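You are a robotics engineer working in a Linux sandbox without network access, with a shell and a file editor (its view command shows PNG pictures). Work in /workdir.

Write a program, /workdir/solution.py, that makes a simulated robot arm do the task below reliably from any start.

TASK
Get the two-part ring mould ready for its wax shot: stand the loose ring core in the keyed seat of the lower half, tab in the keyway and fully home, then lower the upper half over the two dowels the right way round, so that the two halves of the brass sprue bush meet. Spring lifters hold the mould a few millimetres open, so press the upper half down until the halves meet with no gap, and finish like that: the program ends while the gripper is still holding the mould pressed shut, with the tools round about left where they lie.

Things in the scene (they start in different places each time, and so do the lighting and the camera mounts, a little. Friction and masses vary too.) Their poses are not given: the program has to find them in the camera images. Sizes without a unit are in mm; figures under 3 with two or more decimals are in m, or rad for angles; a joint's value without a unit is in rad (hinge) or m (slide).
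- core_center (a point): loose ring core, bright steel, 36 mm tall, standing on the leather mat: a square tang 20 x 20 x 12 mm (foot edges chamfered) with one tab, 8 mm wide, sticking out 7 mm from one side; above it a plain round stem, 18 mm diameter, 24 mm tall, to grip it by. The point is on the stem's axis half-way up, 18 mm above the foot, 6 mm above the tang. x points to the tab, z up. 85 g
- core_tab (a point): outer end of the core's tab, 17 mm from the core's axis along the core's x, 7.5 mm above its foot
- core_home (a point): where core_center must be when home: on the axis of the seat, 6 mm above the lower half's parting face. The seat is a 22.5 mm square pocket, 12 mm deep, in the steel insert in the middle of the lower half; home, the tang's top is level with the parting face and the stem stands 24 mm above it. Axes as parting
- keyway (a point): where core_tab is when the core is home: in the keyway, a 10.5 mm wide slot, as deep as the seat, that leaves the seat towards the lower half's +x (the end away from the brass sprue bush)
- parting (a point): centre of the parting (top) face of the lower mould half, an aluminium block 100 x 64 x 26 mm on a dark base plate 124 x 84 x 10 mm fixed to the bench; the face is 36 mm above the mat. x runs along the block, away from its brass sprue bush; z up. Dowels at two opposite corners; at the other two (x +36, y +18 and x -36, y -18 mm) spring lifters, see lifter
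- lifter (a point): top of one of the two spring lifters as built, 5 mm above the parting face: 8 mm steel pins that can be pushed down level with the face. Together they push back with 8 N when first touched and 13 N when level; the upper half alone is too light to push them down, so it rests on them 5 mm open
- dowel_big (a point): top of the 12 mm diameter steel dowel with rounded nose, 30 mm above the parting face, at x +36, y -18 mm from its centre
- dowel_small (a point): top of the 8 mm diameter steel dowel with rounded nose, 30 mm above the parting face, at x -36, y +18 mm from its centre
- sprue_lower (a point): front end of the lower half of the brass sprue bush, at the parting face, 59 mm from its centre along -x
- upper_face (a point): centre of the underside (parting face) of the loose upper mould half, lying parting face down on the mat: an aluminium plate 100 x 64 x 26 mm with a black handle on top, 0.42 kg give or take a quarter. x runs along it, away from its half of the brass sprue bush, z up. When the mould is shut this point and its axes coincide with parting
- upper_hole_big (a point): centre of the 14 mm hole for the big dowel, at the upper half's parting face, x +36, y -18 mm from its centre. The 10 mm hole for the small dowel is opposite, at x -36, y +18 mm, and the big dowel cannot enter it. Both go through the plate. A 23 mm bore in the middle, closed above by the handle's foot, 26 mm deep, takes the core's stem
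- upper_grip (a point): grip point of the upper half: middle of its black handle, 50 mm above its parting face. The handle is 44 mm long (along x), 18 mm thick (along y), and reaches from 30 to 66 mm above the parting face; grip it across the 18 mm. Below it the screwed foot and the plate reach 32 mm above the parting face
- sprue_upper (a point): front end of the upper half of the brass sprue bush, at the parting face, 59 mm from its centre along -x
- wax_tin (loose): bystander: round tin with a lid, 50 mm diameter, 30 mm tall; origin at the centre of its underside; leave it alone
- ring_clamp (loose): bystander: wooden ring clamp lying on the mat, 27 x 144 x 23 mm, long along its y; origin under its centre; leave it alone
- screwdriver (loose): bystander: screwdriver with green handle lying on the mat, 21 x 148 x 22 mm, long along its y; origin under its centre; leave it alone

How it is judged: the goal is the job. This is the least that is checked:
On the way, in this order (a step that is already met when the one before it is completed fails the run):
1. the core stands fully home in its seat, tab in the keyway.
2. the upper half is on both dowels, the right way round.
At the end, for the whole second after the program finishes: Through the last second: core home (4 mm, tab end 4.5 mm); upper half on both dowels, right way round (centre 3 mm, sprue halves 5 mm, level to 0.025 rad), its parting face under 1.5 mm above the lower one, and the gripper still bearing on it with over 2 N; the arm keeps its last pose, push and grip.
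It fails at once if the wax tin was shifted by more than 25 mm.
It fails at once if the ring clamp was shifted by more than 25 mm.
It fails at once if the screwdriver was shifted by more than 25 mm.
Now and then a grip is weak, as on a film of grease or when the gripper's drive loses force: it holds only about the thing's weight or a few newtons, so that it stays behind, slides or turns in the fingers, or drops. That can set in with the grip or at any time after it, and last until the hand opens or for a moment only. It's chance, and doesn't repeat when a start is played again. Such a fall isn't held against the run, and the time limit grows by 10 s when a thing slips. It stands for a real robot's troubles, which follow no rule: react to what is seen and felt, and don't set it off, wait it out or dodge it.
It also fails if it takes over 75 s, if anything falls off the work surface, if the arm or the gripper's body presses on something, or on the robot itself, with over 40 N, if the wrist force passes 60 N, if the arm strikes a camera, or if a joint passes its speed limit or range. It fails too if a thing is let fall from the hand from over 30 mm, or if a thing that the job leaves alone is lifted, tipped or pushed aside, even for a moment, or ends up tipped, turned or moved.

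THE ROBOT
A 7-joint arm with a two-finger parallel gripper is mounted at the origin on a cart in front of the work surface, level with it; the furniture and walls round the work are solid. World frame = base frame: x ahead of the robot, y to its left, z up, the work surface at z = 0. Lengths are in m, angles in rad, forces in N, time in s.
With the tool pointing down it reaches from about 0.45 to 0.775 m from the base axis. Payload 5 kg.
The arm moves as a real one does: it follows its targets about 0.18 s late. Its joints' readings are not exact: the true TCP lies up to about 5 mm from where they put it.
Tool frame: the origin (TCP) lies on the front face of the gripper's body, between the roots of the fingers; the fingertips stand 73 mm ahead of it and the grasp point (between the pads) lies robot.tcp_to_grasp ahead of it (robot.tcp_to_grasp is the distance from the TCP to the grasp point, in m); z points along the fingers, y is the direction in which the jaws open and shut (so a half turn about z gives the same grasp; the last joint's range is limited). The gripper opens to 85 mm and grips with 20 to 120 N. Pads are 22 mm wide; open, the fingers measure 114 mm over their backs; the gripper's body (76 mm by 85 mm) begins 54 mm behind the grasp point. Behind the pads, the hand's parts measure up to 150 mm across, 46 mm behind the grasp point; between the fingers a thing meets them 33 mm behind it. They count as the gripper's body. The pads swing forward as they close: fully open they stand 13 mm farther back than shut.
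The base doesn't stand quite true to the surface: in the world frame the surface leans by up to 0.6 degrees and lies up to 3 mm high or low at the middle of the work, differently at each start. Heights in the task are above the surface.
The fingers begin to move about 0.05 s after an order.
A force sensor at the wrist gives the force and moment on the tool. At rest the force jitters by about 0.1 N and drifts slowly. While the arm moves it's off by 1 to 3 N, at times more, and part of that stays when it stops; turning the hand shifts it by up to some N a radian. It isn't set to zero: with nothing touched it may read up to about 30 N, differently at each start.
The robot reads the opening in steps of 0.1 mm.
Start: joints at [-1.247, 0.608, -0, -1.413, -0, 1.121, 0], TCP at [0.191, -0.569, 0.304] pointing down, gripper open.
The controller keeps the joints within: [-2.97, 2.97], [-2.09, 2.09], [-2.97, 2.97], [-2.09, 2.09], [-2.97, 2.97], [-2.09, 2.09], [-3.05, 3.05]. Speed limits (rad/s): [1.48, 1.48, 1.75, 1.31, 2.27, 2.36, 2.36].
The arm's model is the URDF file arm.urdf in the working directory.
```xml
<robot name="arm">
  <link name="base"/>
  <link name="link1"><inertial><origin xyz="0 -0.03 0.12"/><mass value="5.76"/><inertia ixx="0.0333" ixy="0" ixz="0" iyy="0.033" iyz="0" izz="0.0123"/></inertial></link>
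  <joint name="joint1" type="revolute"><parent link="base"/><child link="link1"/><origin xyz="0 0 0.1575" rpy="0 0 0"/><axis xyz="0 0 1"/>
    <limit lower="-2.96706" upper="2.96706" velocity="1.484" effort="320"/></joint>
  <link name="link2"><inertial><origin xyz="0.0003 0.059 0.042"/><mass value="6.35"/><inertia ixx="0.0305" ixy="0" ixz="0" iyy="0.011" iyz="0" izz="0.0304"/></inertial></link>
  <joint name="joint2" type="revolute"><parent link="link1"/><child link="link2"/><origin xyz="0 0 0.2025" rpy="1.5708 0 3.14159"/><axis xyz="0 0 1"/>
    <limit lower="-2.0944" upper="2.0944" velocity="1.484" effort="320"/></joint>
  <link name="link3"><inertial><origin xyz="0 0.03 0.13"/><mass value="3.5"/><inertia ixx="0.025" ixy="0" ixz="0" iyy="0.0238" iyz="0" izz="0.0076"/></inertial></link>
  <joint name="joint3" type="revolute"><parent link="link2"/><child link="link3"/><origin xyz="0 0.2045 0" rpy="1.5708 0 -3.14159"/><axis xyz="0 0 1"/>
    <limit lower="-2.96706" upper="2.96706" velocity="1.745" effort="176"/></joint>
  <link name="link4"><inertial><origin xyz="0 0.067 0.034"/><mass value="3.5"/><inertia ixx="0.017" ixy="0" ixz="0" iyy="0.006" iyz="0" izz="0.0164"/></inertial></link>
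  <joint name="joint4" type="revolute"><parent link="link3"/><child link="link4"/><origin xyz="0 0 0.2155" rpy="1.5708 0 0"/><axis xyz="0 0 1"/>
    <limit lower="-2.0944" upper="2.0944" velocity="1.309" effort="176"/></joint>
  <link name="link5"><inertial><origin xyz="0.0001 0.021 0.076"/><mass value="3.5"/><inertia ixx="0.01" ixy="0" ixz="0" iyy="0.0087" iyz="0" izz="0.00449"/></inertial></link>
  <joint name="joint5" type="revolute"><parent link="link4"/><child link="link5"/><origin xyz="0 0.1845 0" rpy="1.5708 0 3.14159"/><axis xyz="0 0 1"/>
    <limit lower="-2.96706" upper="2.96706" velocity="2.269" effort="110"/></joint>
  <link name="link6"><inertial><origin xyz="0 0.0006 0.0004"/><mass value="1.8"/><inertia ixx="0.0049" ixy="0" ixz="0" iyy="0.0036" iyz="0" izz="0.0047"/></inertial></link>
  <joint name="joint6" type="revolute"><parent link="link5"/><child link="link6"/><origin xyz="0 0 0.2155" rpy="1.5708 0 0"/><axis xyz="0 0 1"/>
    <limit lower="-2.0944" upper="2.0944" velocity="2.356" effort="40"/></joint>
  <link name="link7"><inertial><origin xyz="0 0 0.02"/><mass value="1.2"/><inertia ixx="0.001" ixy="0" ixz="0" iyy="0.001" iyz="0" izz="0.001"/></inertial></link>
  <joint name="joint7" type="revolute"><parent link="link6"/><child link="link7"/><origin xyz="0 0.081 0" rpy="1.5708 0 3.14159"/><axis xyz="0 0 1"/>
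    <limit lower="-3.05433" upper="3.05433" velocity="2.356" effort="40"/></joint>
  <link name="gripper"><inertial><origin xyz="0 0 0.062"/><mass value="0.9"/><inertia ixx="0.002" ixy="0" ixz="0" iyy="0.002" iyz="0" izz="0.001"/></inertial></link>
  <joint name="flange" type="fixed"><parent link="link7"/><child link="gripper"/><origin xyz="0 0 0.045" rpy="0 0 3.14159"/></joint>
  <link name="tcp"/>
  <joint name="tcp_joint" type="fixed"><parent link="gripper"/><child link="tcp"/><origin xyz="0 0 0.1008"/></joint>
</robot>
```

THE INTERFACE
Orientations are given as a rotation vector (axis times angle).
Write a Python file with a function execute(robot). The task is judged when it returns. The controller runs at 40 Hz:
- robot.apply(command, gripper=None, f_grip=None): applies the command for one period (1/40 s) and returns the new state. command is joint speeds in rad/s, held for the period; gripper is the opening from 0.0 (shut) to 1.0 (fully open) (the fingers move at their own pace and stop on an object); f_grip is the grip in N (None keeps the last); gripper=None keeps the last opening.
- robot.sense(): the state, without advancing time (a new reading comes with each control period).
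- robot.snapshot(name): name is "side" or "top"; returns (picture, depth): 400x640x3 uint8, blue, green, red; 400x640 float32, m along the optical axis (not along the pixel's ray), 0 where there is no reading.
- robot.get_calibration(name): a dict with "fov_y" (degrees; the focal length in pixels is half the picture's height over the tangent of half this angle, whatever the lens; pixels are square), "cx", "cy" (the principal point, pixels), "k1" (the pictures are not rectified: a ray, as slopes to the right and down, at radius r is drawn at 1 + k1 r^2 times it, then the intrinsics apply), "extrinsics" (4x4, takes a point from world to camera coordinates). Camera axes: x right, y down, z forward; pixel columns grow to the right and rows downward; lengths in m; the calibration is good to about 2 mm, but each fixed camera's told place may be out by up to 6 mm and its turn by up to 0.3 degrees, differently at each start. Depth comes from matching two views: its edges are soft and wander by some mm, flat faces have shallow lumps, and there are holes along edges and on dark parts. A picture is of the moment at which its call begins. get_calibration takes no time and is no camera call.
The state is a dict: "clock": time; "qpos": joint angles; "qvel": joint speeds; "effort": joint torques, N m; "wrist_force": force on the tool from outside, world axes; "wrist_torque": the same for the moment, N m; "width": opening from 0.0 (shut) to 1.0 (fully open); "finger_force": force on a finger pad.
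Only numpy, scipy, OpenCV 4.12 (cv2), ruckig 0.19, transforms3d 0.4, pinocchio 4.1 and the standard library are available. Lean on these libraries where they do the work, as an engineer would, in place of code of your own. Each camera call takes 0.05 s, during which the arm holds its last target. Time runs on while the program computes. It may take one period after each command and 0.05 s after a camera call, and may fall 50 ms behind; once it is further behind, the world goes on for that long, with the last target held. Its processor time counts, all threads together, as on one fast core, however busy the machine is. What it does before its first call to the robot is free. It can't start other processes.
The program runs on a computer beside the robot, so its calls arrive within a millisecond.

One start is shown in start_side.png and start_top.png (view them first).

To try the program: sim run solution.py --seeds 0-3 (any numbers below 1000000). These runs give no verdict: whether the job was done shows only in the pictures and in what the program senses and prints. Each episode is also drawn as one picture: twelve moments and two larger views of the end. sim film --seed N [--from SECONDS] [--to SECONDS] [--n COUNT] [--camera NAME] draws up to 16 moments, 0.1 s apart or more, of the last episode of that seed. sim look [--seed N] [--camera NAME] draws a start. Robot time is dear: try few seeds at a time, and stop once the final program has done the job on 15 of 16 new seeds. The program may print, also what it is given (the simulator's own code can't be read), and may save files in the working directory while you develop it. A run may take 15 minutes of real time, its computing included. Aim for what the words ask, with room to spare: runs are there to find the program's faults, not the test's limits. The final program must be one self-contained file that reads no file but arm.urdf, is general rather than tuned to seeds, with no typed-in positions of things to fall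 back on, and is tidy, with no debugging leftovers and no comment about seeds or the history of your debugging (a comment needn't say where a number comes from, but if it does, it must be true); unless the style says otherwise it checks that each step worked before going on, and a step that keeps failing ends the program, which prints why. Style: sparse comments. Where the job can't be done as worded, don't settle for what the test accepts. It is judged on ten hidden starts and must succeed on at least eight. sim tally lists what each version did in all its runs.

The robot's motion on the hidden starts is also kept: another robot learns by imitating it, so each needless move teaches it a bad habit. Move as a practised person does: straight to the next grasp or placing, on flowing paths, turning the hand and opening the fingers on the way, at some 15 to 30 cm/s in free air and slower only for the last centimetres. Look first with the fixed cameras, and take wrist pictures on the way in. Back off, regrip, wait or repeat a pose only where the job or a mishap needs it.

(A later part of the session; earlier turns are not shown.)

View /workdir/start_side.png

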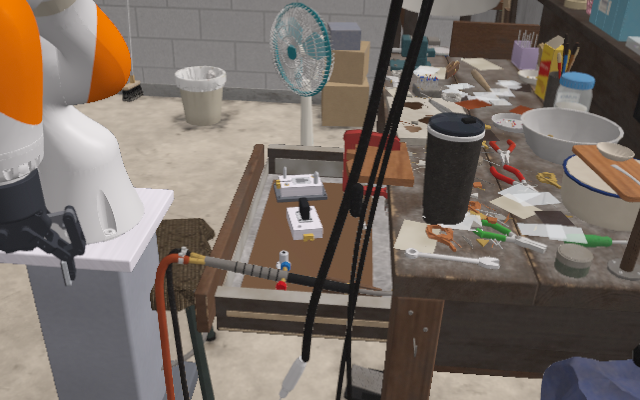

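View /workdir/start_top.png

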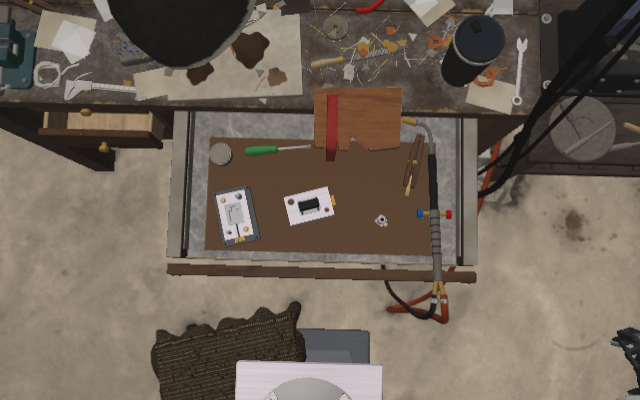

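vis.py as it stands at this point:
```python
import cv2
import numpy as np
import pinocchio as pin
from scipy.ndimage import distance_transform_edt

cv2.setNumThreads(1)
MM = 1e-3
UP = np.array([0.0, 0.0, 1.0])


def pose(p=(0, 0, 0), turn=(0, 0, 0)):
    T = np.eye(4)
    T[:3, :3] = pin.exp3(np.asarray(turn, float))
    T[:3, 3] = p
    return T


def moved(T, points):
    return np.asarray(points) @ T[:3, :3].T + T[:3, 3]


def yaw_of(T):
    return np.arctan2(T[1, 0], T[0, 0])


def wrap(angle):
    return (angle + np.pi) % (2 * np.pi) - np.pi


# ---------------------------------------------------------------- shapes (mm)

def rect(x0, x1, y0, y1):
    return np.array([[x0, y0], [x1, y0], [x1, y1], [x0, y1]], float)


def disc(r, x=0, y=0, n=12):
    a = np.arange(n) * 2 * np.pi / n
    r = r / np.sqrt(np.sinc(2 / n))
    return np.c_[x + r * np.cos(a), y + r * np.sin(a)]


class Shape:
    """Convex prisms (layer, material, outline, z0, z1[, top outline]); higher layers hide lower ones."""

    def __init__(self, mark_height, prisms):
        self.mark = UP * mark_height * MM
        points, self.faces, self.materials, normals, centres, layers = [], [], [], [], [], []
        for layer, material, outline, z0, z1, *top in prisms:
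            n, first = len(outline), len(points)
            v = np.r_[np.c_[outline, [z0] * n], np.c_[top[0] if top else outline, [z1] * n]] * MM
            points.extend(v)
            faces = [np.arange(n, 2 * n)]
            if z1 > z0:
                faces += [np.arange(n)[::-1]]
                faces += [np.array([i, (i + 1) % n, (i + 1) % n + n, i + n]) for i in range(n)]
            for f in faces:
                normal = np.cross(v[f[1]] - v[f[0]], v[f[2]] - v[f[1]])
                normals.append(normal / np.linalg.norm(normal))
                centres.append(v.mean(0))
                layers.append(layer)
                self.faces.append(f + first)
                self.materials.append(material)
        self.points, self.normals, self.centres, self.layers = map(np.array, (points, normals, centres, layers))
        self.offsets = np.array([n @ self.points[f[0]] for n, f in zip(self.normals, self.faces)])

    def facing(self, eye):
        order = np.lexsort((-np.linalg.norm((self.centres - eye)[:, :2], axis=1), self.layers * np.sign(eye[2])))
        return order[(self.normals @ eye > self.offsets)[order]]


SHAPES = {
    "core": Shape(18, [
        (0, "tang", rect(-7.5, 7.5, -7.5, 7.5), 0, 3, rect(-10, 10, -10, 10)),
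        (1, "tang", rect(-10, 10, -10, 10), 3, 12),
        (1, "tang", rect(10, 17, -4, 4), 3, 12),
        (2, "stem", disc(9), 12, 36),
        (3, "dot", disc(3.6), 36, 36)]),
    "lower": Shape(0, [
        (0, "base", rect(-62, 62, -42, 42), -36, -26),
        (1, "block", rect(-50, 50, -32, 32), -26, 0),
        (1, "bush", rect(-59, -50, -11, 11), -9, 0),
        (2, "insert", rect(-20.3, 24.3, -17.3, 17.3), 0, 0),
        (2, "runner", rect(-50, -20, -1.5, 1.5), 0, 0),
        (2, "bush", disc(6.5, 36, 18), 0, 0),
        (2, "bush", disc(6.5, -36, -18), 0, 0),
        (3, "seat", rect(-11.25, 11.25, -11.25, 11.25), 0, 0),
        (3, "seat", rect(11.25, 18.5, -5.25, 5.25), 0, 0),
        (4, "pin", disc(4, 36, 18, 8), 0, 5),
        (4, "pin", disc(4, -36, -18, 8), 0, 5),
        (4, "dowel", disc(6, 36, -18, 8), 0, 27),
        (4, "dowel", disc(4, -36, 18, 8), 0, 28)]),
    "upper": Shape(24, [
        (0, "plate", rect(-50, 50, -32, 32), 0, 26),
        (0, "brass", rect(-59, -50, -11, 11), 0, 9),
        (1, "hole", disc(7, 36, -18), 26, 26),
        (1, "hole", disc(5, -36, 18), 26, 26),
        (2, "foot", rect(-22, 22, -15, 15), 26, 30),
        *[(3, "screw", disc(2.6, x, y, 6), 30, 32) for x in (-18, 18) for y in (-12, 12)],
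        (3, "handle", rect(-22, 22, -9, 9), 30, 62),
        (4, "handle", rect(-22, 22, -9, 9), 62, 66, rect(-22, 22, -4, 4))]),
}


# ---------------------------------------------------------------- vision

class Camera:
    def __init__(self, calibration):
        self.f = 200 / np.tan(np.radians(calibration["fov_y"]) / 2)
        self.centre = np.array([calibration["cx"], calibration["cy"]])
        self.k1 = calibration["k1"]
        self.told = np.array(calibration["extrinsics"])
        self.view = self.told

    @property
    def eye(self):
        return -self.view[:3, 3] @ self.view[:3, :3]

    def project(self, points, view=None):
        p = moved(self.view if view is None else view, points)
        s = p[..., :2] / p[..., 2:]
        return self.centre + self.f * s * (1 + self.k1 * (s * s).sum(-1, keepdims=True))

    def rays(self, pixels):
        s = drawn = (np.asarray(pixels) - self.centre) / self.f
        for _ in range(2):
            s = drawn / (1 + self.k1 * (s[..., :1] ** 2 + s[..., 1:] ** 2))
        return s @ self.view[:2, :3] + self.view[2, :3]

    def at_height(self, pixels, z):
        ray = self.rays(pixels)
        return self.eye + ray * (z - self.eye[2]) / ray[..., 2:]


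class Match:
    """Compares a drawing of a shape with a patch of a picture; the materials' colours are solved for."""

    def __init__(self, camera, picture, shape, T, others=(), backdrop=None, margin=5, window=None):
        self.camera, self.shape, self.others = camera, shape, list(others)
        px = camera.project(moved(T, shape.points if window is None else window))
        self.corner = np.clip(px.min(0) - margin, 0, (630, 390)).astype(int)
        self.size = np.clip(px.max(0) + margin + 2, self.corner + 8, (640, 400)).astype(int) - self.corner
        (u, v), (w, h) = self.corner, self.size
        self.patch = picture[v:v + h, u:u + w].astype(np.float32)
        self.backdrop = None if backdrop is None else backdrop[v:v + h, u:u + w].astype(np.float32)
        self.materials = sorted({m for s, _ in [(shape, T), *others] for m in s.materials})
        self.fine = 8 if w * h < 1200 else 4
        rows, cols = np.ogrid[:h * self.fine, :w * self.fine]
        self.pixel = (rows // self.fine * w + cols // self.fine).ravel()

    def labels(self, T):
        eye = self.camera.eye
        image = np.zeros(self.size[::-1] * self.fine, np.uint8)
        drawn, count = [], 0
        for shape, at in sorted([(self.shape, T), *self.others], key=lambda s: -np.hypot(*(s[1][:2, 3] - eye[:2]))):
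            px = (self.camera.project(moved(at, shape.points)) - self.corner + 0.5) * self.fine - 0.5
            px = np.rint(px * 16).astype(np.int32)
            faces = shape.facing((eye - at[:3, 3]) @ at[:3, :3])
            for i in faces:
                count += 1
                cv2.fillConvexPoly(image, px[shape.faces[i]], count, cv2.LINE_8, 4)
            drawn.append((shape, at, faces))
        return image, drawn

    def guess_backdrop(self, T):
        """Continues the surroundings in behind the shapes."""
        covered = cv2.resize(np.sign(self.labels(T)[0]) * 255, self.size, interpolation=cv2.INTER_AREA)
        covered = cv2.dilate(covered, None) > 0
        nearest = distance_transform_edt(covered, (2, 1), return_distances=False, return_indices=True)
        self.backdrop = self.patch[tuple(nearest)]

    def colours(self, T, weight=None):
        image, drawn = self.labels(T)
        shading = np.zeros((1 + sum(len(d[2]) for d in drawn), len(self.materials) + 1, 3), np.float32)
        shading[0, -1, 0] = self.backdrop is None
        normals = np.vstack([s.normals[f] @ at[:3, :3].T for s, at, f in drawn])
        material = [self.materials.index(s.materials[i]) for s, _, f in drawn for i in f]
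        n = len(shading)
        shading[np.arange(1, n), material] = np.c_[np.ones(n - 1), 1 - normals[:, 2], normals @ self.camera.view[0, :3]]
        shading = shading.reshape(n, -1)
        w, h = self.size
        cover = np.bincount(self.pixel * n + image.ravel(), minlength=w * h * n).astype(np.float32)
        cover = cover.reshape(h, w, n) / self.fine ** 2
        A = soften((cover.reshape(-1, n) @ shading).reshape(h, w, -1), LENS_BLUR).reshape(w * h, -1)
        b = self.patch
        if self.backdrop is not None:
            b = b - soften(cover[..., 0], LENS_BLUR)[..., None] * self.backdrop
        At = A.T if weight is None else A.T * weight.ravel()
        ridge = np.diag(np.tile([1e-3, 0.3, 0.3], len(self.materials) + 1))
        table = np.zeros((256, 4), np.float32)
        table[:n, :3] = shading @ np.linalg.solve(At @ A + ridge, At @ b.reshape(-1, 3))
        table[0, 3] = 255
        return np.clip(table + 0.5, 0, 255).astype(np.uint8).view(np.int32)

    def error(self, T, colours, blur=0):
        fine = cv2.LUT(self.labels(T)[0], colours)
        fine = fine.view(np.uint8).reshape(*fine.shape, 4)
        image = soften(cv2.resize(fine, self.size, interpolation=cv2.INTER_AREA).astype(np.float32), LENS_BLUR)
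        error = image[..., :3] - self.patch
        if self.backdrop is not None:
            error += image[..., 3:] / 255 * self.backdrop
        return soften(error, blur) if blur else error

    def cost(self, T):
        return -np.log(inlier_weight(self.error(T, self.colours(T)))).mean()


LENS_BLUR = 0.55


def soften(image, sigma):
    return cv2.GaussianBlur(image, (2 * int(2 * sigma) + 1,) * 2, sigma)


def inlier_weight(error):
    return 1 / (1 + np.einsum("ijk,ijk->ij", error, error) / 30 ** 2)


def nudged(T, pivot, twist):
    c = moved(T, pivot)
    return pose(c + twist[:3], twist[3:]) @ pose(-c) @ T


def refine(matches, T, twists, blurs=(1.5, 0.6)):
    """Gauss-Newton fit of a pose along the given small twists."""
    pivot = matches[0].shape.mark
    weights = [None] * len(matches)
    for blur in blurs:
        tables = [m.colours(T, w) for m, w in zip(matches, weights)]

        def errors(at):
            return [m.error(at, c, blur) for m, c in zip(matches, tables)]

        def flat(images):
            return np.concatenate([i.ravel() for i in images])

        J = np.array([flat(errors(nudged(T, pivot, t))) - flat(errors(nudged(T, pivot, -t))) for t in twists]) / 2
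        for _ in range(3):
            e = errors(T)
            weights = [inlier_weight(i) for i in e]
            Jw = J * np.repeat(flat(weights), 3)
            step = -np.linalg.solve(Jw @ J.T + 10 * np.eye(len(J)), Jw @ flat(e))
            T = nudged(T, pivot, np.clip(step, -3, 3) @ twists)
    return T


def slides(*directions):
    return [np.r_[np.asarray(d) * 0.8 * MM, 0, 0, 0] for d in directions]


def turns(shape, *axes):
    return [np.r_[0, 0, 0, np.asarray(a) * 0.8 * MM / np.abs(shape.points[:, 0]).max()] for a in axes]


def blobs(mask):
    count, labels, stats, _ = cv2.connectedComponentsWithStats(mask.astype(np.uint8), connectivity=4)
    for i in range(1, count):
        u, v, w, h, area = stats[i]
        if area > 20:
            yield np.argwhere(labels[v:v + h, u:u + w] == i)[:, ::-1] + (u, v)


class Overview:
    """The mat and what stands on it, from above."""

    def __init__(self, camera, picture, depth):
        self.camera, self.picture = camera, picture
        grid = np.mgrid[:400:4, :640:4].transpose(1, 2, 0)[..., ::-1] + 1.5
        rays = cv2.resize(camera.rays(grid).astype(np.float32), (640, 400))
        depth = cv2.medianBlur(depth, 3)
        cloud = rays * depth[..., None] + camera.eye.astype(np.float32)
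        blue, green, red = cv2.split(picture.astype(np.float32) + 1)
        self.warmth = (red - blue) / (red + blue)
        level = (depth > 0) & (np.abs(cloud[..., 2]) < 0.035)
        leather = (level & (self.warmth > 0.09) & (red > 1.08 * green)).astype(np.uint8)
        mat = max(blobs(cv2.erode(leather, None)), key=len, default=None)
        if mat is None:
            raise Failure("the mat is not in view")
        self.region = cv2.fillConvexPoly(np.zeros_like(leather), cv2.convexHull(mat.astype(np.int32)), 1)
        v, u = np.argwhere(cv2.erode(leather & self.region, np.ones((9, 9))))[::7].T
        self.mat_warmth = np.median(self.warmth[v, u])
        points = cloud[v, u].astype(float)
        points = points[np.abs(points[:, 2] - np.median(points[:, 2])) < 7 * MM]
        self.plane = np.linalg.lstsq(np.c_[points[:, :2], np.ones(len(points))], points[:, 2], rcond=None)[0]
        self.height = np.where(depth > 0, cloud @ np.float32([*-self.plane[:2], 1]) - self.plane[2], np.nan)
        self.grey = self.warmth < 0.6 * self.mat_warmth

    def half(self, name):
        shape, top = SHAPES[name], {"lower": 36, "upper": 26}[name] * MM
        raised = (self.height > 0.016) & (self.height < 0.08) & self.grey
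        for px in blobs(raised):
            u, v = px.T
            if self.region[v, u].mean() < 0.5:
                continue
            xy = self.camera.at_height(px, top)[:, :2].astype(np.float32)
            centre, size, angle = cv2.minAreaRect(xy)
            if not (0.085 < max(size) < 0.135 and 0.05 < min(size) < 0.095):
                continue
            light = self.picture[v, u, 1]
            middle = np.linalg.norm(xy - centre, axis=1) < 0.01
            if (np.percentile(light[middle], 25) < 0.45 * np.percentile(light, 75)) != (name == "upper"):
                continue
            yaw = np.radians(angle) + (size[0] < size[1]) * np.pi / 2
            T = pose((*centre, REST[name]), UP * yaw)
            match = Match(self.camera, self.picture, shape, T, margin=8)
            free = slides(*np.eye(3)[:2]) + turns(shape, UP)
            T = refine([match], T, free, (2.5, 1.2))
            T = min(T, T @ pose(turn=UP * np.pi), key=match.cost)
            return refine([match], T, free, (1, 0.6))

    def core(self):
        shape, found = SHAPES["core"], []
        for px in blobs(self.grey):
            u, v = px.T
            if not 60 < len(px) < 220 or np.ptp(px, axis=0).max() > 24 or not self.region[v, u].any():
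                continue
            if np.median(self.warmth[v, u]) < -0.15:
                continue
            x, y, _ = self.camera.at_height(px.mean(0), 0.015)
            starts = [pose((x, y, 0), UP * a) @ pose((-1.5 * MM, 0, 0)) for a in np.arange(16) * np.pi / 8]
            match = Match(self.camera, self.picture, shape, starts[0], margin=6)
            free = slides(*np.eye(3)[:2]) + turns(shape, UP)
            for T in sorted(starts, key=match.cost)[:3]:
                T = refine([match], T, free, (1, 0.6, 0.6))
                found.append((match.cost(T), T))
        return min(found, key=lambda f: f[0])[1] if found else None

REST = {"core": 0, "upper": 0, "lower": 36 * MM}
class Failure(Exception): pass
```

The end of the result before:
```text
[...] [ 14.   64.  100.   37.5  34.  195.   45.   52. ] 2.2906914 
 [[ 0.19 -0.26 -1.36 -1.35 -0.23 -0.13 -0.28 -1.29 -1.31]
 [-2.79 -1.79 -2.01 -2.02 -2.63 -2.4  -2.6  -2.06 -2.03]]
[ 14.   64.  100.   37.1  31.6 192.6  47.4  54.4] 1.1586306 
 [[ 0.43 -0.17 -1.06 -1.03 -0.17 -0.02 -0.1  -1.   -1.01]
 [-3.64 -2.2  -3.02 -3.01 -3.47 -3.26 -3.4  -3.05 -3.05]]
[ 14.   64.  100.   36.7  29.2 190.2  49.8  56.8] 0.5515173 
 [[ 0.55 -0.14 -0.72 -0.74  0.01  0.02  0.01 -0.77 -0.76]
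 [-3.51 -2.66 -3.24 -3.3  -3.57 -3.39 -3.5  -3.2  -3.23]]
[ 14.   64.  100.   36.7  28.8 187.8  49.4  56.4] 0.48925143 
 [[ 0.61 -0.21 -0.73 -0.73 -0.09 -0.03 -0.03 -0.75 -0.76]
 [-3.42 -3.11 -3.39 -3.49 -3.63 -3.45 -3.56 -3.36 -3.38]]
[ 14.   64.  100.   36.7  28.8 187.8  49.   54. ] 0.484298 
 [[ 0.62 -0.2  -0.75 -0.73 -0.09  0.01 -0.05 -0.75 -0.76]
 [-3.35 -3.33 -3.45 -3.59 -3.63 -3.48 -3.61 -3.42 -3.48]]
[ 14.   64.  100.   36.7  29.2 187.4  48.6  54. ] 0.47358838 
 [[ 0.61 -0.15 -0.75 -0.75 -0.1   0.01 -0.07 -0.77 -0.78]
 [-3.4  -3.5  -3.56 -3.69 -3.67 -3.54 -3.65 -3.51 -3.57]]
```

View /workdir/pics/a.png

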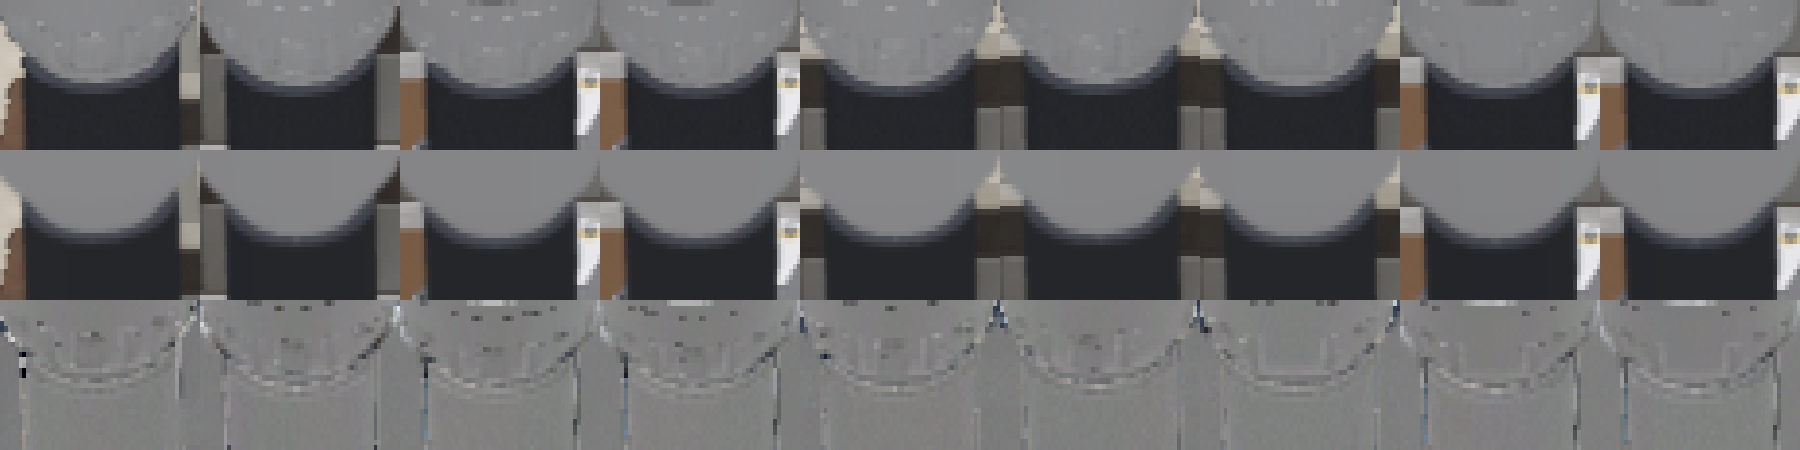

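```bash
cd /workdir; python3 - <<'E'
s=open('vis.py').read()
s=s[:s.index("\nREST = {")]
s=s.replace('''LENS_BLUR = 0.55


''','')
s=s.replace('''import cv2
''','''"""Seats the ring core, lowers the upper mould half over the dowels and presses the mould shut."""
import cv2
''',1).replace("from scipy.nd","from ruckig import InputParameter, Ruckig, Trajectory\nfrom scipy.nd")
s=s.replace('''UP = np.array([0.0, 0.0, 1.0])
''','''DT = 1 / 40
UP = np.array([0.0, 0.0, 1.0])
LENS_BLUR = 0.52  # pixels
REST = {"core": 0.0, "upper": 0.0, "lower": 36 * MM}  # height of each part's frame above the mat
TIP_HEIGHT = {"core": 16 * MM, "upper": 31.5 * MM}  # fingertips in the frame of the part they hold
GRIP_FORCE = {"core": 40, "upper": 80}
CARRY_HEIGHT = 80 * MM  # clears the dowels and the handle
CAP_CENTRE = np.array([0.0, 0.0, 0.0])  # middle of the orange wrist cap as seen from above, in link6


class Mishap(Exception):
    """A step went wrong and can be tried again."""


class Failure(Exception):
    """The job cannot go on."""
''')
a=s.index('SHAPES = {');b=s.index('    "lower": Shape')
s=s[:a]+'''STEM = [
    (2, "stem", disc(8.6), 12, 34),
    (3, "crown", disc(8.6), 34, 36, disc(7.7)),
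    (4, "dot", disc(3.45), 36, 36)]
SHAPES = {
    "core": Shape(22, STEM + [
        (0, "tang", rect(-7, 7, -7, 7), 0, 3, rect(-9.8, 9.8, -9.8, 9.8)),
        (1, "tang", rect(-9.8, 9.8, -9.8, 9.8), 3, 12),
        (1, "tang", rect(9.8, 16.8, -3.7, 3.7), 3, 12)]),
    "stem": Shape(30, STEM),
    "finger": Shape(20, [
        (0, "pad", rect(-11, 11, 0, 6.5), 0, 37),
        (0, "finger", rect(-7.5, 7.5, 6.5, 14), 1, 42),
        (1, "finger", rect(-13.5, 13.5, 1, 34), 42, 90, rect(-18, 18, 1, 56))]),
    "body": Shape(168, [
        (0, "knuckle", rect(-14, 14, -64, 64), 74, 104),
        (1, "body", disc(36.7, n=20), 104, 173.8),
        (2, "rim", disc(36.7, n=20), 173.8, 173.8),
        (3, "flange", disc(29, n=20), 173.8, 191.2, disc(48.6, n=20)),
        (4, "flange", disc(48.6, n=20), 191.2, 234, disc(54, n=20))]),
'''+s[b:]
s=s.replace('''def refine(matches, T, twists, blurs=(1.5, 0.6)):
    """Gauss-Newton fit of a pose along the given small twists."""''','@@A').replace("def slides(","@@Bdef slides(")
a=s.index('@@A');b=s.index('@@B')
s=s[:a]+s[b+3:]
s=s.replace('''

def soften(''','''
    def refine(self, T, twists, blurs):
        """Gauss-Newton fit of the pose along the given small twists, coarse to fine."""
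        pivot, weight = self.shape.mark, None
        for blur in blurs:
            colours = self.colours(T, weight)
            J = np.array([(self.error(nudged(T, pivot, t), colours, blur)
                           - self.error(nudged(T, pivot, -t), colours, blur)).ravel() / 2 for t in twists])
            for _ in range(3):
                error = self.error(T, colours, blur)
                weight = inlier_weight(error)
                Jw = J * np.repeat(weight.ravel(), 3)
                step = -np.linalg.solve(Jw @ J.T + 10 * np.eye(len(J)), Jw @ error.ravel())
                T = nudged(T, pivot, np.clip(step, -3, 3) @ twists)
                if np.abs(step).max() < 0.05:
                    break
        return T


def soften(''')
s=s.replace("refine([match], ","match.refine(")
s+='''

def rough_shift(camera, picture, placed):
    """The move across the view that best lays a grey drawing of the placed shapes on the picture."""
    (shape, T), others = placed[0], placed[1:]
    window = moved(np.linalg.inv(T), np.vstack([moved(at, s.points) for s, at in placed]))
    reach = 14
    match = Match(camera, picture, shape, T, others, margin=reach + 2, window=window)
    image, drawn = match.labels(T)
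    greys = [0.1 if s.materials[i] in ("handle", "base") else 0.55 + 0.45 * s.normals[i, 2]
             for s, _, faces in drawn for i in faces]
    drawing = cv2.resize(np.float32([0.25] + greys)[image], match.size, interpolation=cv2.INTER_AREA)
    score = cv2.matchTemplate(match.patch[..., 0].copy(), drawing[reach:-reach, reach:-reach], cv2.TM_CCOEFF_NORMED)
    pixels = np.array(cv2.minMaxLoc(score)[3]) - reach
    return pose(pixels @ camera.view[:2, :3] * moved(camera.view, T[:3, 3])[2] / camera.f)


def cap_pixel(picture, backdrop, near):
    """Centroid of the arm's orange wrist cap, or None."""
    u, v = np.clip(near - 80, 0, (560, 320)).astype(int)
    patch, behind = (p[v:v + 160, u:u + 160].astype(np.float32) + 1 for p in (picture, backdrop))
    blue, green, red = cv2.split(patch)
    orange = (red > 2.2 * blue) & (green > 1.1 * blue) & (np.abs(patch - behind).sum(2) > 15)
    px = max(blobs(orange), key=len, default=())
    if len(px) < 2000 or px.min() == 0 or px.max() == 159:
        return None
    m = cv2.moments(cv2.convexHull(px.astype(np.int32)))
    return np.array([m["m10"], m["m01"]]) / m["m00"] + (u, v)


# ---------------------------------------------------------------- arm

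MODEL = pin.buildModelFromUrdf("arm.urdf")
DATA = MODEL.createData()
TCP = MODEL.getFrameId("tcp")
TCP_TO_HAND = pose(UP * 73 * MM, (np.pi, 0, 0))  # hand frame: between the shut fingertips, z up


def hand_at(q):
    pin.framesForwardKinematics(MODEL, DATA, q)
    return DATA.oMf[TCP].homogeneous @ TCP_TO_HAND


def link6_at(q):
    pin.forwardKinematics(MODEL, DATA, q)
    return DATA.oMi[6].homogeneous


def joints_for(H, q, rounds=3):
    goal, q = H @ np.linalg.inv(TCP_TO_HAND), q.copy()
    used = [0, 1, 3, 4, 5, 6]  # joint 3 stays put, which keeps the elbow up
    for _ in range(rounds):
        J = pin.computeFrameJacobian(MODEL, DATA, q, TCP, pin.LOCAL_WORLD_ALIGNED)[:, used]
        pin.framesForwardKinematics(MODEL, DATA, q)
        now = DATA.oMf[TCP]
        error = np.r_[goal[:3, 3] - now.translation, pin.log3(goal[:3, :3] @ now.rotation.T)]
        step = np.linalg.solve(J, error)
        q[used] += step / max(1, 2 * np.abs(step).max())
    return q


def to_pose(c):
    """Coordinates (x, y, z, lean about x, lean about y, yaw) as a matrix."""
    return pose(c[:3], (c[3], c[4], 0)) @ pose(turn=UP * c[5])


def to_coords(H, near_yaw):
    return np.r_[H[:3, 3], -H[1, 2], H[0, 2], near_yaw + wrap(yaw_of(H) - near_yaw)]


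class Stroke:
    """A straight, jerk-limited change of the hand's coordinates. Strokes overlap to make flowing paths."""

    def __init__(self, change, start, speed=0.27):
        self.change, self.start = np.asarray(change, float), start
        self.distance = max(np.linalg.norm(self.change[:3]), 1e-5)
        angle = max(np.linalg.norm(self.change[3:]), 1e-5)
        limits = np.minimum(np.array([speed, 1.0, 7.0]) / self.distance, np.array([1.6, 5.0, 30.0]) / angle)
        request = InputParameter(1)
        request.current_position, request.target_position = [0.0], [1.0]
        request.max_velocity, request.max_acceleration, request.max_jerk = ([x] for x in limits)
        self.profile = Trajectory(1)
        Ruckig(1).calculate(request, self.profile)

    @property
    def end(self):
        return self.start + self.profile.duration

    def done(self, t):
        return self.profile.at_time(min(max(t - self.start, 0), self.profile.duration))[0][0]

    def time_after(self, distance):
        times = np.arange(self.start, self.end, DT)
        return next((t for t in times if self.done(t) * self.distance >= distance), self.end)


def vertical(dz):
    return np.r_[UP * dz, 0, 0, 0]


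class Arm:
    LEAD = 0.1  # s; aiming this far ahead cancels the slow part of the arm's lag

    def __init__(self, robot):
        self.robot = robot
        self.state = robot.sense()
        self.target = self.q.copy()
        self.coords = to_coords(hand_at(self.q), self.q[0] - self.q[6])
        self.time, self.strokes = 0.0, []
        self.opening, self.grip_force = 1.0, None
        self.tare()

    @property
    def q(self):
        return self.state["qpos"]

    @property
    def width(self):
        return self.state["width"] * 85 * MM

    @property
    def wrench(self):
        return np.r_[self.state["wrist_force"], self.state["wrist_torque"]] - self.zero

    @property
    def goal(self):
        return self.coords + sum(s.change * (1 - s.done(self.time)) for s in self.strokes)

    @property
    def end(self):
        return max([s.end for s in self.strokes], default=self.time)

    def tare(self):
        self.zero = np.r_[self.state["wrist_force"], self.state["wrist_torque"]]

    def fingers(self, width, force=None):
        self.opening, self.grip_force = width / (85 * MM), force

    def add(self, change, start=None, **limits):
        self.strokes.append(Stroke(change, self.time if start is None else max(start, self.time), **limits))
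        return self.strokes[-1]

    def step(self, velocity=np.zeros(6)):
        change = velocity * DT + sum(s.change * (s.done(self.time + DT) - s.done(self.time)) for s in self.strokes)
        self.time += DT
        self.strokes = [s for s in self.strokes if s.end > self.time]
        self.coords = self.coords + change
        q = joints_for(to_pose(self.coords + change * self.LEAD / DT), self.target)
        q = np.clip(q, MODEL.lowerPositionLimit + 0.01, MODEL.upperPositionLimit - 0.01)
        speeds = (q - self.target) / DT
        speeds /= max(1, np.abs(speeds / (0.9 * MODEL.velocityLimit)).max())
        self.target += speeds * DT
        self.state = self.robot.apply(speeds, self.opening, self.grip_force)

    def run(self, until=None, holding=False):
        until = self.end if until is None else until
        while self.time < until:
            self.step()
            if holding and self.width < 10 * MM:
                raise Mishap("it slipped out of the fingers")

    def travel(self, goal, height, rise_first, sink_within=25 * MM):
        """Plans an arch up to the height, across, and down to the goal."""
        start = self.goal
        height = max(height, goal[2])
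        up = self.add(vertical(max(height - start[2], 0)))
        across = np.r_[goal[:2], height, goal[3:]] - self.goal
        across = self.add(across, up.time_after(rise_first))
        down = self.add(goal - self.goal, across.time_after(across.distance - sink_within))
        down.start += max(across.end - down.end, 0)

    def snapshot(self, name):
        q = self.robot.sense()["qpos"]
        picture, depth = self.robot.snapshot(name)
        self.state = self.robot.sense()
        return picture, depth, q


# ---------------------------------------------------------------- estimate

class Estimate:
    """Kalman filter over the errors of cameras, joints and surface, and the poses of the parts."""
    CAMERA = [3.5 * MM] * 3 + [0.003] * 3 + [0.002]  # shift, turn, focal length
    PART = [0.02, 0.02, 0.2]  # x, y, yaw
    SPREADS = {"top": CAMERA, "side": CAMERA, "joints": [0.002] * 7, "surface": [2 * MM, 0.005, 0.005],
               "lower": PART, "upper": PART, "core": PART, "grip": [0.01] * 3 + [0.1]}

    def __init__(self, cameras, middle):
        self.cameras, self.middle = cameras, np.r_[middle[:2], 0]
        ends = np.cumsum([len(s) for s in self.SPREADS.values()])
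        self.slots = {k: slice(e - len(s), e) for (k, s), e in zip(self.SPREADS.items(), ends)}
        self.x = np.zeros(ends[-1])
        self.P = np.diag(np.concatenate(list(self.SPREADS.values())) ** 2)
        self.rest = dict(REST)

    def __getitem__(self, key):
        return self.x[self.slots[key]]

    def view(self, name):
        e = self[name]
        return np.diag([1 + e[6], 1 + e[6], 1, 1]) @ pose(e[:3], e[3:6]) @ self.cameras[name].told

    def pixel(self, name, point):
        return self.cameras[name].project(point, self.view(name))

    def surface(self):
        z, *lean = self["surface"]
        return pose(self.middle + UP * z, (*lean, 0)) @ pose(-self.middle)

    def part(self, name):
        x, y, yaw = self[name]
        return self.surface() @ pose((x, y, self.rest[name]), UP * yaw)

    def hand(self, q):
        return hand_at(q + self["joints"])

    def grip(self):
        return pose(self["grip"][:3], UP * self["grip"][3])

    def held(self, q):
        return self.hand(q) @ self.grip()

    def linearise(self, function):
        value, x = function(), self.x
        J = np.zeros((len(value), len(x)))
        for i, nudge in enumerate(np.eye(len(x)) * 1e-6):
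            self.x = x + nudge
            J[:, i] = (function() - value) / 1e-6
        self.x = x
        return value, J

    def observe(self, misfit, noise, gate=5):
        """Takes in that misfit() is zero to within the noise, unless that is too unlikely."""
        value, J = self.linearise(misfit)
        S = np.linalg.inv(J @ self.P @ J.T + np.diag(np.square(noise)))
        if value @ S @ value > gate ** 2:
            return False
        K = self.P @ J.T @ S
        self.x = self.x - K @ value
        self.P = self.P - K @ J @ self.P
        for name, camera in self.cameras.items():
            camera.view = self.view(name)
        return True

    def assign(self, key, function, noise):
        slot = self.slots[key]
        F = np.eye(len(self.x))
        value, F[slot] = self.linearise(function)
        self.x[slot] = value
        self.P = F @ self.P @ F.T
        self.P[slot, slot] += np.diag(np.square(noise))

    def sighted(self, name, shape, expected, seen, noise):
        """Takes in a pose fitted in one camera; noise is (column, row) or (column, row, yaw)."""
        camera = self.cameras[name]
        pixel = camera.project(moved(seen, shape.mark))
        in_camera = camera.view @ seen

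        def misfit():
            view, T = self.view(name), expected()
            yaw = (view[:3, :3] @ T[:3, 1]) @ in_camera[:3, 0]
            return np.append(camera.project(moved(T, shape.mark), view) - pixel, yaw)[:len(noise)]

        return self.observe(misfit, noise)


# ---------------------------------------------------------------- the job

class Job:
    def __init__(self, robot):
        self.arm = Arm(robot)
        self.top, self.side = (Camera(robot.get_calibration(name)) for name in ("top", "side"))
        self.top_backdrop, depth, _ = self.arm.snapshot("top")
        self.side_backdrop, _, _ = self.arm.snapshot("side")
        overview = Overview(self.top, self.top_backdrop, depth)
        found = {"lower": overview.half("lower"), "upper": overview.half("upper"), "core": overview.core()}
        for name, T in found.items():
            if T is None:
                raise Failure(f"cannot find the {name} part")
        self.world = world = Estimate({"top": self.top, "side": self.side}, sum(found.values())[:3, 3] / 3)
        for name, T in found.items():
            self.register(name, np.linalg.inv(self.top.view) @ self.top.told @ T)
        normal = self.top.told[:3, :3] @ np.r_[-overview.plane[:2], 1]
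        world.observe(lambda: normal @ (world.view("top") @ world.surface())[:3, :2], (0.005, 0.003))
        self.survey_side()

    def register(self, name, T):
        world = self.world
        world.assign(name, lambda: np.r_[T[:2, 3], yaw_of(T)], world.PART)
        noise = (0.15, 0.15, 0.03) if name == "core" else (0.08, 0.08, 0.003)
        world.sighted("top", SHAPES[name], lambda: world.part(name), T, noise)

    def survey_side(self):
        world, picture = self.world, self.side_backdrop
        shift = rough_shift(self.side, picture, [(SHAPES[n], world.part(n)) for n in REST])
        for name in ("upper", "lower", "core"):
            shape, T = SHAPES[name], shift @ world.part(name)
            others = [(SHAPES[n], shift @ world.part(n)) for n in REST if n != name]
            if name == "core":
                shape, others = SHAPES["stem"], []
            match = Match(self.side, picture, shape, T, others, margin=4)
            match.guess_backdrop(T)
            T = match.refine(T, slides(*self.side.view[:2, :3]), (0.8, 0.6))
            world.sighted("side", shape, lambda: world.part(name), T, (0.3, 0.3) if name == "core" else (0.15, 0.15))
            shift = np.eye(4)

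    def sight_wrist(self):
        world = self.world
        picture, _, q = self.arm.snapshot("top")

        def expected():
            return world.pixel("top", moved(link6_at(q + world["joints"]), CAP_CENTRE))

        pixel = cap_pixel(picture, self.top_backdrop, expected())
        if pixel is not None:
            world.observe(lambda: expected() - pixel, (100, 100))

    def sight_hand(self):
        world, shape = self.world, SHAPES["body"]
        picture, _, q = self.arm.snapshot("side")
        window = np.c_[disc(38), [165] * 12] * MM
        match = Match(self.side, picture, shape, world.hand(q), backdrop=self.side_backdrop, window=window)
        T = match.refine(world.hand(q), slides(*self.side.view[:2, :3]), (3, 1.5, 0.6))
        world.sighted("side", shape, lambda: world.hand(q), T, (0.22, 0.15))
        return picture, q

    def finger_shapes(self, q):
        H = self.world.hand(q)
        return [(SHAPES["finger"], H @ pose(turn=UP * a) @ pose((0, self.arm.width / 2, 0))) for a in (0, np.pi)]

    def sight_held(self, name):
        world, shape = self.world, SHAPES[name]
        picture, q = self.sight_hand()
        T = world.held(q)
        match = Match(self.side, picture, shape, T, self.finger_shapes(q), self.side_backdrop, margin=4)
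        if name == "upper":
            match.guess_backdrop(T)
        T = match.refine(T, slides(*self.side.view[:2, :3]) + turns(shape, UP), (1.2, 0.6))
        noise = (0.2, 0.2, 0.08) if name == "core" else (0.15, 0.15, 0.02)
        if not world.sighted("side", shape, lambda: world.held(q), T, noise):
            raise Mishap("it has shifted in the fingers")

    def command_for(self, H, near_yaw):
        """The coordinates that bring the real hand to H."""
        q = joints_for(H, self.arm.q, rounds=15)
        return to_coords(hand_at(q - self.world["joints"]), near_yaw)

    def home(self, name):
        return self.world.part("lower") @ pose(UP * (-12 * MM if name == "core" else 0))

    def home_command(self, name, near_yaw):
        return self.command_for(self.home(name) @ np.linalg.inv(self.world.grip()), near_yaw)

    def yaw_choices(self, name):
        """Hand yaws (at the grasp, at the mould) within the last joint's range."""
        part, lower = self.world.part(name), self.world.part("lower")
        # The core arrives with the jaws across the side camera's view, so that it shows between them.
        x, y, _ = lower[:3, 3] - self.side.eye
        arrive = np.arctan2(y, x) if name == "core" else yaw_of(lower)
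        turn = wrap(yaw_of(lower) - yaw_of(part))
        bearings = [np.arctan2(T[1, 3], T[0, 3]) for T in (part, lower)]
        choices = [np.array([a - turn, a]) for a in arrive + np.pi * np.arange(-2, 3)]
        choices += [c + (2 * np.pi * np.sign(turn), 0) for c in choices]
        return [c for c in choices if np.abs(c - bearings).max() < 2.95]

    def choose_yaws(self, name):
        def turning(start, choice):
            return abs(choice[0] - start) + abs(choice[1] - choice[0])

        def total(choice):
            later = min(turning(choice[1], c) for c in self.yaw_choices("upper")) if name == "core" else 0
            return turning(self.arm.goal[5], choice) + later

        return min(self.yaw_choices(name), key=total)

    def pick(self, name, yaw, look):
        arm, world = self.arm, self.world

        def grasp():
            part = world.part(name)
            return self.command_for(part @ pose(UP * TIP_HEIGHT[name], UP * (yaw - yaw_of(part))), yaw)

        last = (35 if look else 15) * MM
        arm.travel(grasp() + vertical(last), min(max(arm.goal[2], CARRY_HEIGHT), 0.13), 20 * MM * (arm.goal[2] < CARRY_HEIGHT),
                   0.07 if look else 0.012)
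        near = arm.end - 0.2
        arm.add(vertical(-last), near, speed=0.06)
        arm.run(arm.time + 0.4)
        arm.fingers(42 * MM)
        if look:
            arm.run(near - 0.05)
            self.sight_wrist()
            arm.run(near + 0.05)
            self.sight_hand()
            arm.add(grasp() - arm.goal)
        arm.run(arm.end - 0.05)
        arm.tare()
        arm.fingers(0, GRIP_FORCE[name])
        arm.run(arm.time + 0.35)
        if not 13 * MM < arm.width < 20 * MM:
            raise Mishap(f"the fingers closed to {arm.width / MM:.0f} mm")
        q = arm.q

        def in_hand():
            T = np.linalg.inv(world.hand(q)) @ world.part(name)
            turn = yaw_of(T) if name == "core" else np.pi * (T[0, 0] < 0)
            return np.array([T[0, 3], 0, T[2, 3], turn])

        world.assign("grip", in_hand, (0.3 * MM, 0.2 * MM, 0.3 * MM, 0.01 if name == "core" else 0.003))

    def carry(self, name, yaw, hover):
        arm = self.arm
        height = self.world.part("lower")[2, 3] - REST["lower"] + CARRY_HEIGHT + TIP_HEIGHT[name]
        arm.travel(self.home_command(name, yaw) + vertical(hover), height, (30 if name == "core" else 50) * MM)
        arm.run(arm.end - 0.1, holding=True)
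        self.sight_wrist()
        arm.run(holding=True)
        self.sight_held(name)
        arm.tare()
        home = self.home_command(name, yaw)
        arm.add((home - arm.goal) * (1, 1, 0, 1, 1, 1))
        return home[2]

    def lower_in(self, floor, speeds, arrive):
        """Lowers the held part, giving way to side forces, until it bears within `arrive` of the floor height."""
        arm = self.arm
        sink, searched, heights = 0.0, 0.0, []
        for _ in range(int(12 / DT)):
            force = arm.wrench[:3]
            height = hand_at(arm.q)[2, 3] - floor
            touching = force[2] > 2.5
            if arm.width < 10 * MM:
                raise Mishap("it slipped out of the fingers")
            if height < arrive and touching or height < -4 * MM:
                return
            heights.append(height)
            stuck = len(heights) > 12 and heights[-12] - height < 0.2 * MM
            velocity = np.zeros(6)
            velocity[:2] = give(force[:2], 1.0, 1.2 * MM, 10 * MM)
            if stuck:
                velocity += (search_offset(searched + DT) - search_offset(searched)) / DT
                searched += DT
            if touching:
                sink = np.clip((7 - force[2]) * 0.3 * MM, -8 * MM, 2 * MM)
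            else:
                sink = min(sink + (0.02 if stuck else 0.15) * DT, np.interp(height / MM, *zip(*speeds)) * MM)
            velocity[2] = -sink
            arm.step(velocity)
        raise Mishap("it does not go in")

    def seat_core(self, look):
        arm, world = self.arm, self.world
        grasp_yaw, yaw = self.choose_yaws("core")
        self.pick("core", grasp_yaw, True)
        floor = self.carry("core", yaw, 22 * MM)
        self.lower_in(floor, [(2, 7), (4, 20), (7, 20), (9, 10), (13, 10), (17, 35)], 4 * MM)
        q = arm.q
        arm.fingers(28 * MM)
        arm.run(arm.time + 0.15)
        picture, _, now = arm.snapshot("side")
        home = self.home("core")
        match = Match(self.side, picture, SHAPES["stem"], home, self.finger_shapes(now), self.side_backdrop, margin=7)
        T = min((home @ pose(UP * z * MM) for z in range(0, 14, 2)), key=match.cost)
        T = match.refine(T, slides(self.side.view[0, :3], UP), (0.8, 0.6))
        print("core offset", (T - home)[:3, 3] / MM, match.cost(T))
        if np.linalg.norm((T - home)[:3, 3]) > 3 * MM:
            raise Mishap("it is not home")
        world.observe(lambda: (world.held(q) - self.home("core"))[:3, 3], (1.0 * MM, 1.0 * MM, 0.4 * MM), gate=3.5)

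    def shut_mould(self, look):
        arm, world = self.arm, self.world
        grasp_yaw, yaw = self.choose_yaws("upper")
        self.pick("upper", grasp_yaw, look)
        floor = self.carry("upper", yaw, 40 * MM)
        self.lower_in(floor, [(7, 12), (12, 40), (22, 40), (26, 12), (31, 12), (35, 35)], 8 * MM)
        self.press(floor)

    def press(self, floor):
        arm, steady = self.arm, 0
        for _ in range(int(6 / DT)):
            force, moment = np.split(arm.wrench, 2)
            gap = hand_at(arm.q)[2, 3] - floor
            velocity = np.zeros(6)
            velocity[:2] = give(force[:2], 2.0, 0.5 * MM, 5 * MM)
            velocity[2] = np.clip((force[2] - 28) * (0.6 if gap > 1.5 * MM and force[2] < 16 else 0.15) * MM, -0.01, 0.01)
            steady = steady + 1 if abs(force[2] - 28) < 3 else 0
            arm.step(velocity)
            if steady > 8:
                arm.step()
                print("gap", gap / MM, force, moment + np.cross(UP * 0.205, force))
                return
        raise Mishap("it does not shut")


def give(load, dead, gain, limit):
    size = np.linalg.norm(load)
    return load / max(size, dead) * min(max(size - dead, 0) * gain, limit)


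def search_offset(t):
    """A widening spiral with a twist to and fro."""
    radius = 1.8 * MM * (np.sqrt(t + 0.1) - np.sqrt(0.1))
    angle = 11 * np.sqrt(t + 0.1)
    return np.array([radius * np.cos(angle), radius * np.sin(angle), 0, 0, 0, 0.0 * np.sin(5 * t)])


def execute(robot):
    try:
        job = Job(robot)
        job.seat_core(True)
        job.shut_mould(False)
    except (Failure, Mishap) as failure:
        print(f"Stopped: {failure}")
'''
open('solution.py','w').write(s)
E
cat > harness.txt <<'E'

import pickle as _pk, sys as _sys, traceback as _tb
np.set_printoptions(precision=2,suppress=True,linewidth=200,legacy='1.25')
_ex=execute
_obs=Estimate.observe
def _o(self,misfit,noise,*a,**k):
    v=misfit();r=_obs(self,misfit,noise,*a,**k);f=_sys._getframe(1)
    if f.f_code.co_name=='sighted': f=f.f_back
    if VERBOSE and f.f_code.co_name not in('register','__init__') or not r: print(' obs',f.f_code.co_name,v*(1e3 if max(noise)<.01 else 1),r)
    return r
Estimate.observe=_o
class _R:
    def __init__(s,r): s.r=r;s.log=[];s.pics=[];s.tcp_to_grasp=r.tcp_to_grasp
    def sense(s): return s.r.sense()
    def get_calibration(s,n): return s.r.get_calibration(n)
    def who(s):
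        f=_sys._getframe(2);o=[]
        while f and f.f_code.co_name!='execute': o.append(f.f_code.co_name);f=f.f_back
        return o
    def apply(s,c,g=None,f=None):
        st=s.r.apply(c,g,f);s.log.append((np.array(c),g,st,s.who(),_sys._getframe(2).f_locals.get('floor')));return st
    def snapshot(s,n):
        st=s.r.sense();p=s.r.snapshot(n);s.pics.append((n,st,p,s.who()));return p
def execute(robot):
    r=_R(robot)
    try: _ex(r)
    except Exception: print(_tb.format_exc())
    finally:
        cal={n:robot.get_calibration(n) for n in('top','side')}
        try: r.snapshot('side');r.snapshot('top')
        except Exception: pass
        k=int(abs(cal['top']['extrinsics'][0][3])*1e9)%1000000
        _pk.dump((cal,r.log,r.pics),open(f'data/k{k}.pkl','wb'));print('KEY',k)
E
cat > go.sh <<'E'
#!/bin/bash
(cat solution.py; echo "VERBOSE=${2:-0}"; cat harness.txt $3) > dev.py
sim run dev.py --seeds $1 > out.txt; cat out.txt >> all.txt
awk '/^seed [0-9]+:/{s=$2;sub(":","",s)} /KEY/{system("mv data/k"$2".pkl data/r"s".pkl")}' out.txt
grep -v -e KEY -e printed: -e drawn out.txt | sed 's/peaks (.*limit)//'
E
chmod +x go.sh; ./go.sh 0-1 1
```

```text
seed 0: ran (20.85 s, 0.15 s of it while the program computed)
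  : {'wrist_N': 37.77, 'joint_speed': 0.59}
     obs survey_side [3.18 2.65] True
     obs survey_side [0.09 0.04] True
     obs survey_side [-0.02  0.28] True
     obs sight_hand [-1.94 -0.98] True
     obs sight_wrist [16.01  7.6 ] True
     obs sight_hand [ 0.2  -0.42] True
     obs sight_held [0.27 0.08 0.18] True
    Stopped: it does not go in
seed 1: stopped at 14.78 s: the force at the wrist passed 60 N (14.78 s, 0.15 s of it while the program computed)
  : {'wrist_N': 64.21, 'joint_speed': 0.56}
     obs survey_side [-2.82 -1.55] True
     obs survey_side [ 0.25 -0.39] True
     obs survey_side [-0.11  0.2 ] True
     obs sight_wrist [7.86 8.65] True
     obs sight_hand [-0.15  0.03] True
     obs sight_wrist [12.18  8.46] True
     obs sight_hand [ 0.17 -0.05] True
     obs sight_held [-0.09 -0.03  0.08] True
    core offset [-0.15 -0.01  0.7 ] 0.4602344
     obs seat_core [ 0.65 -5.59 -0.12] False
2 run
```

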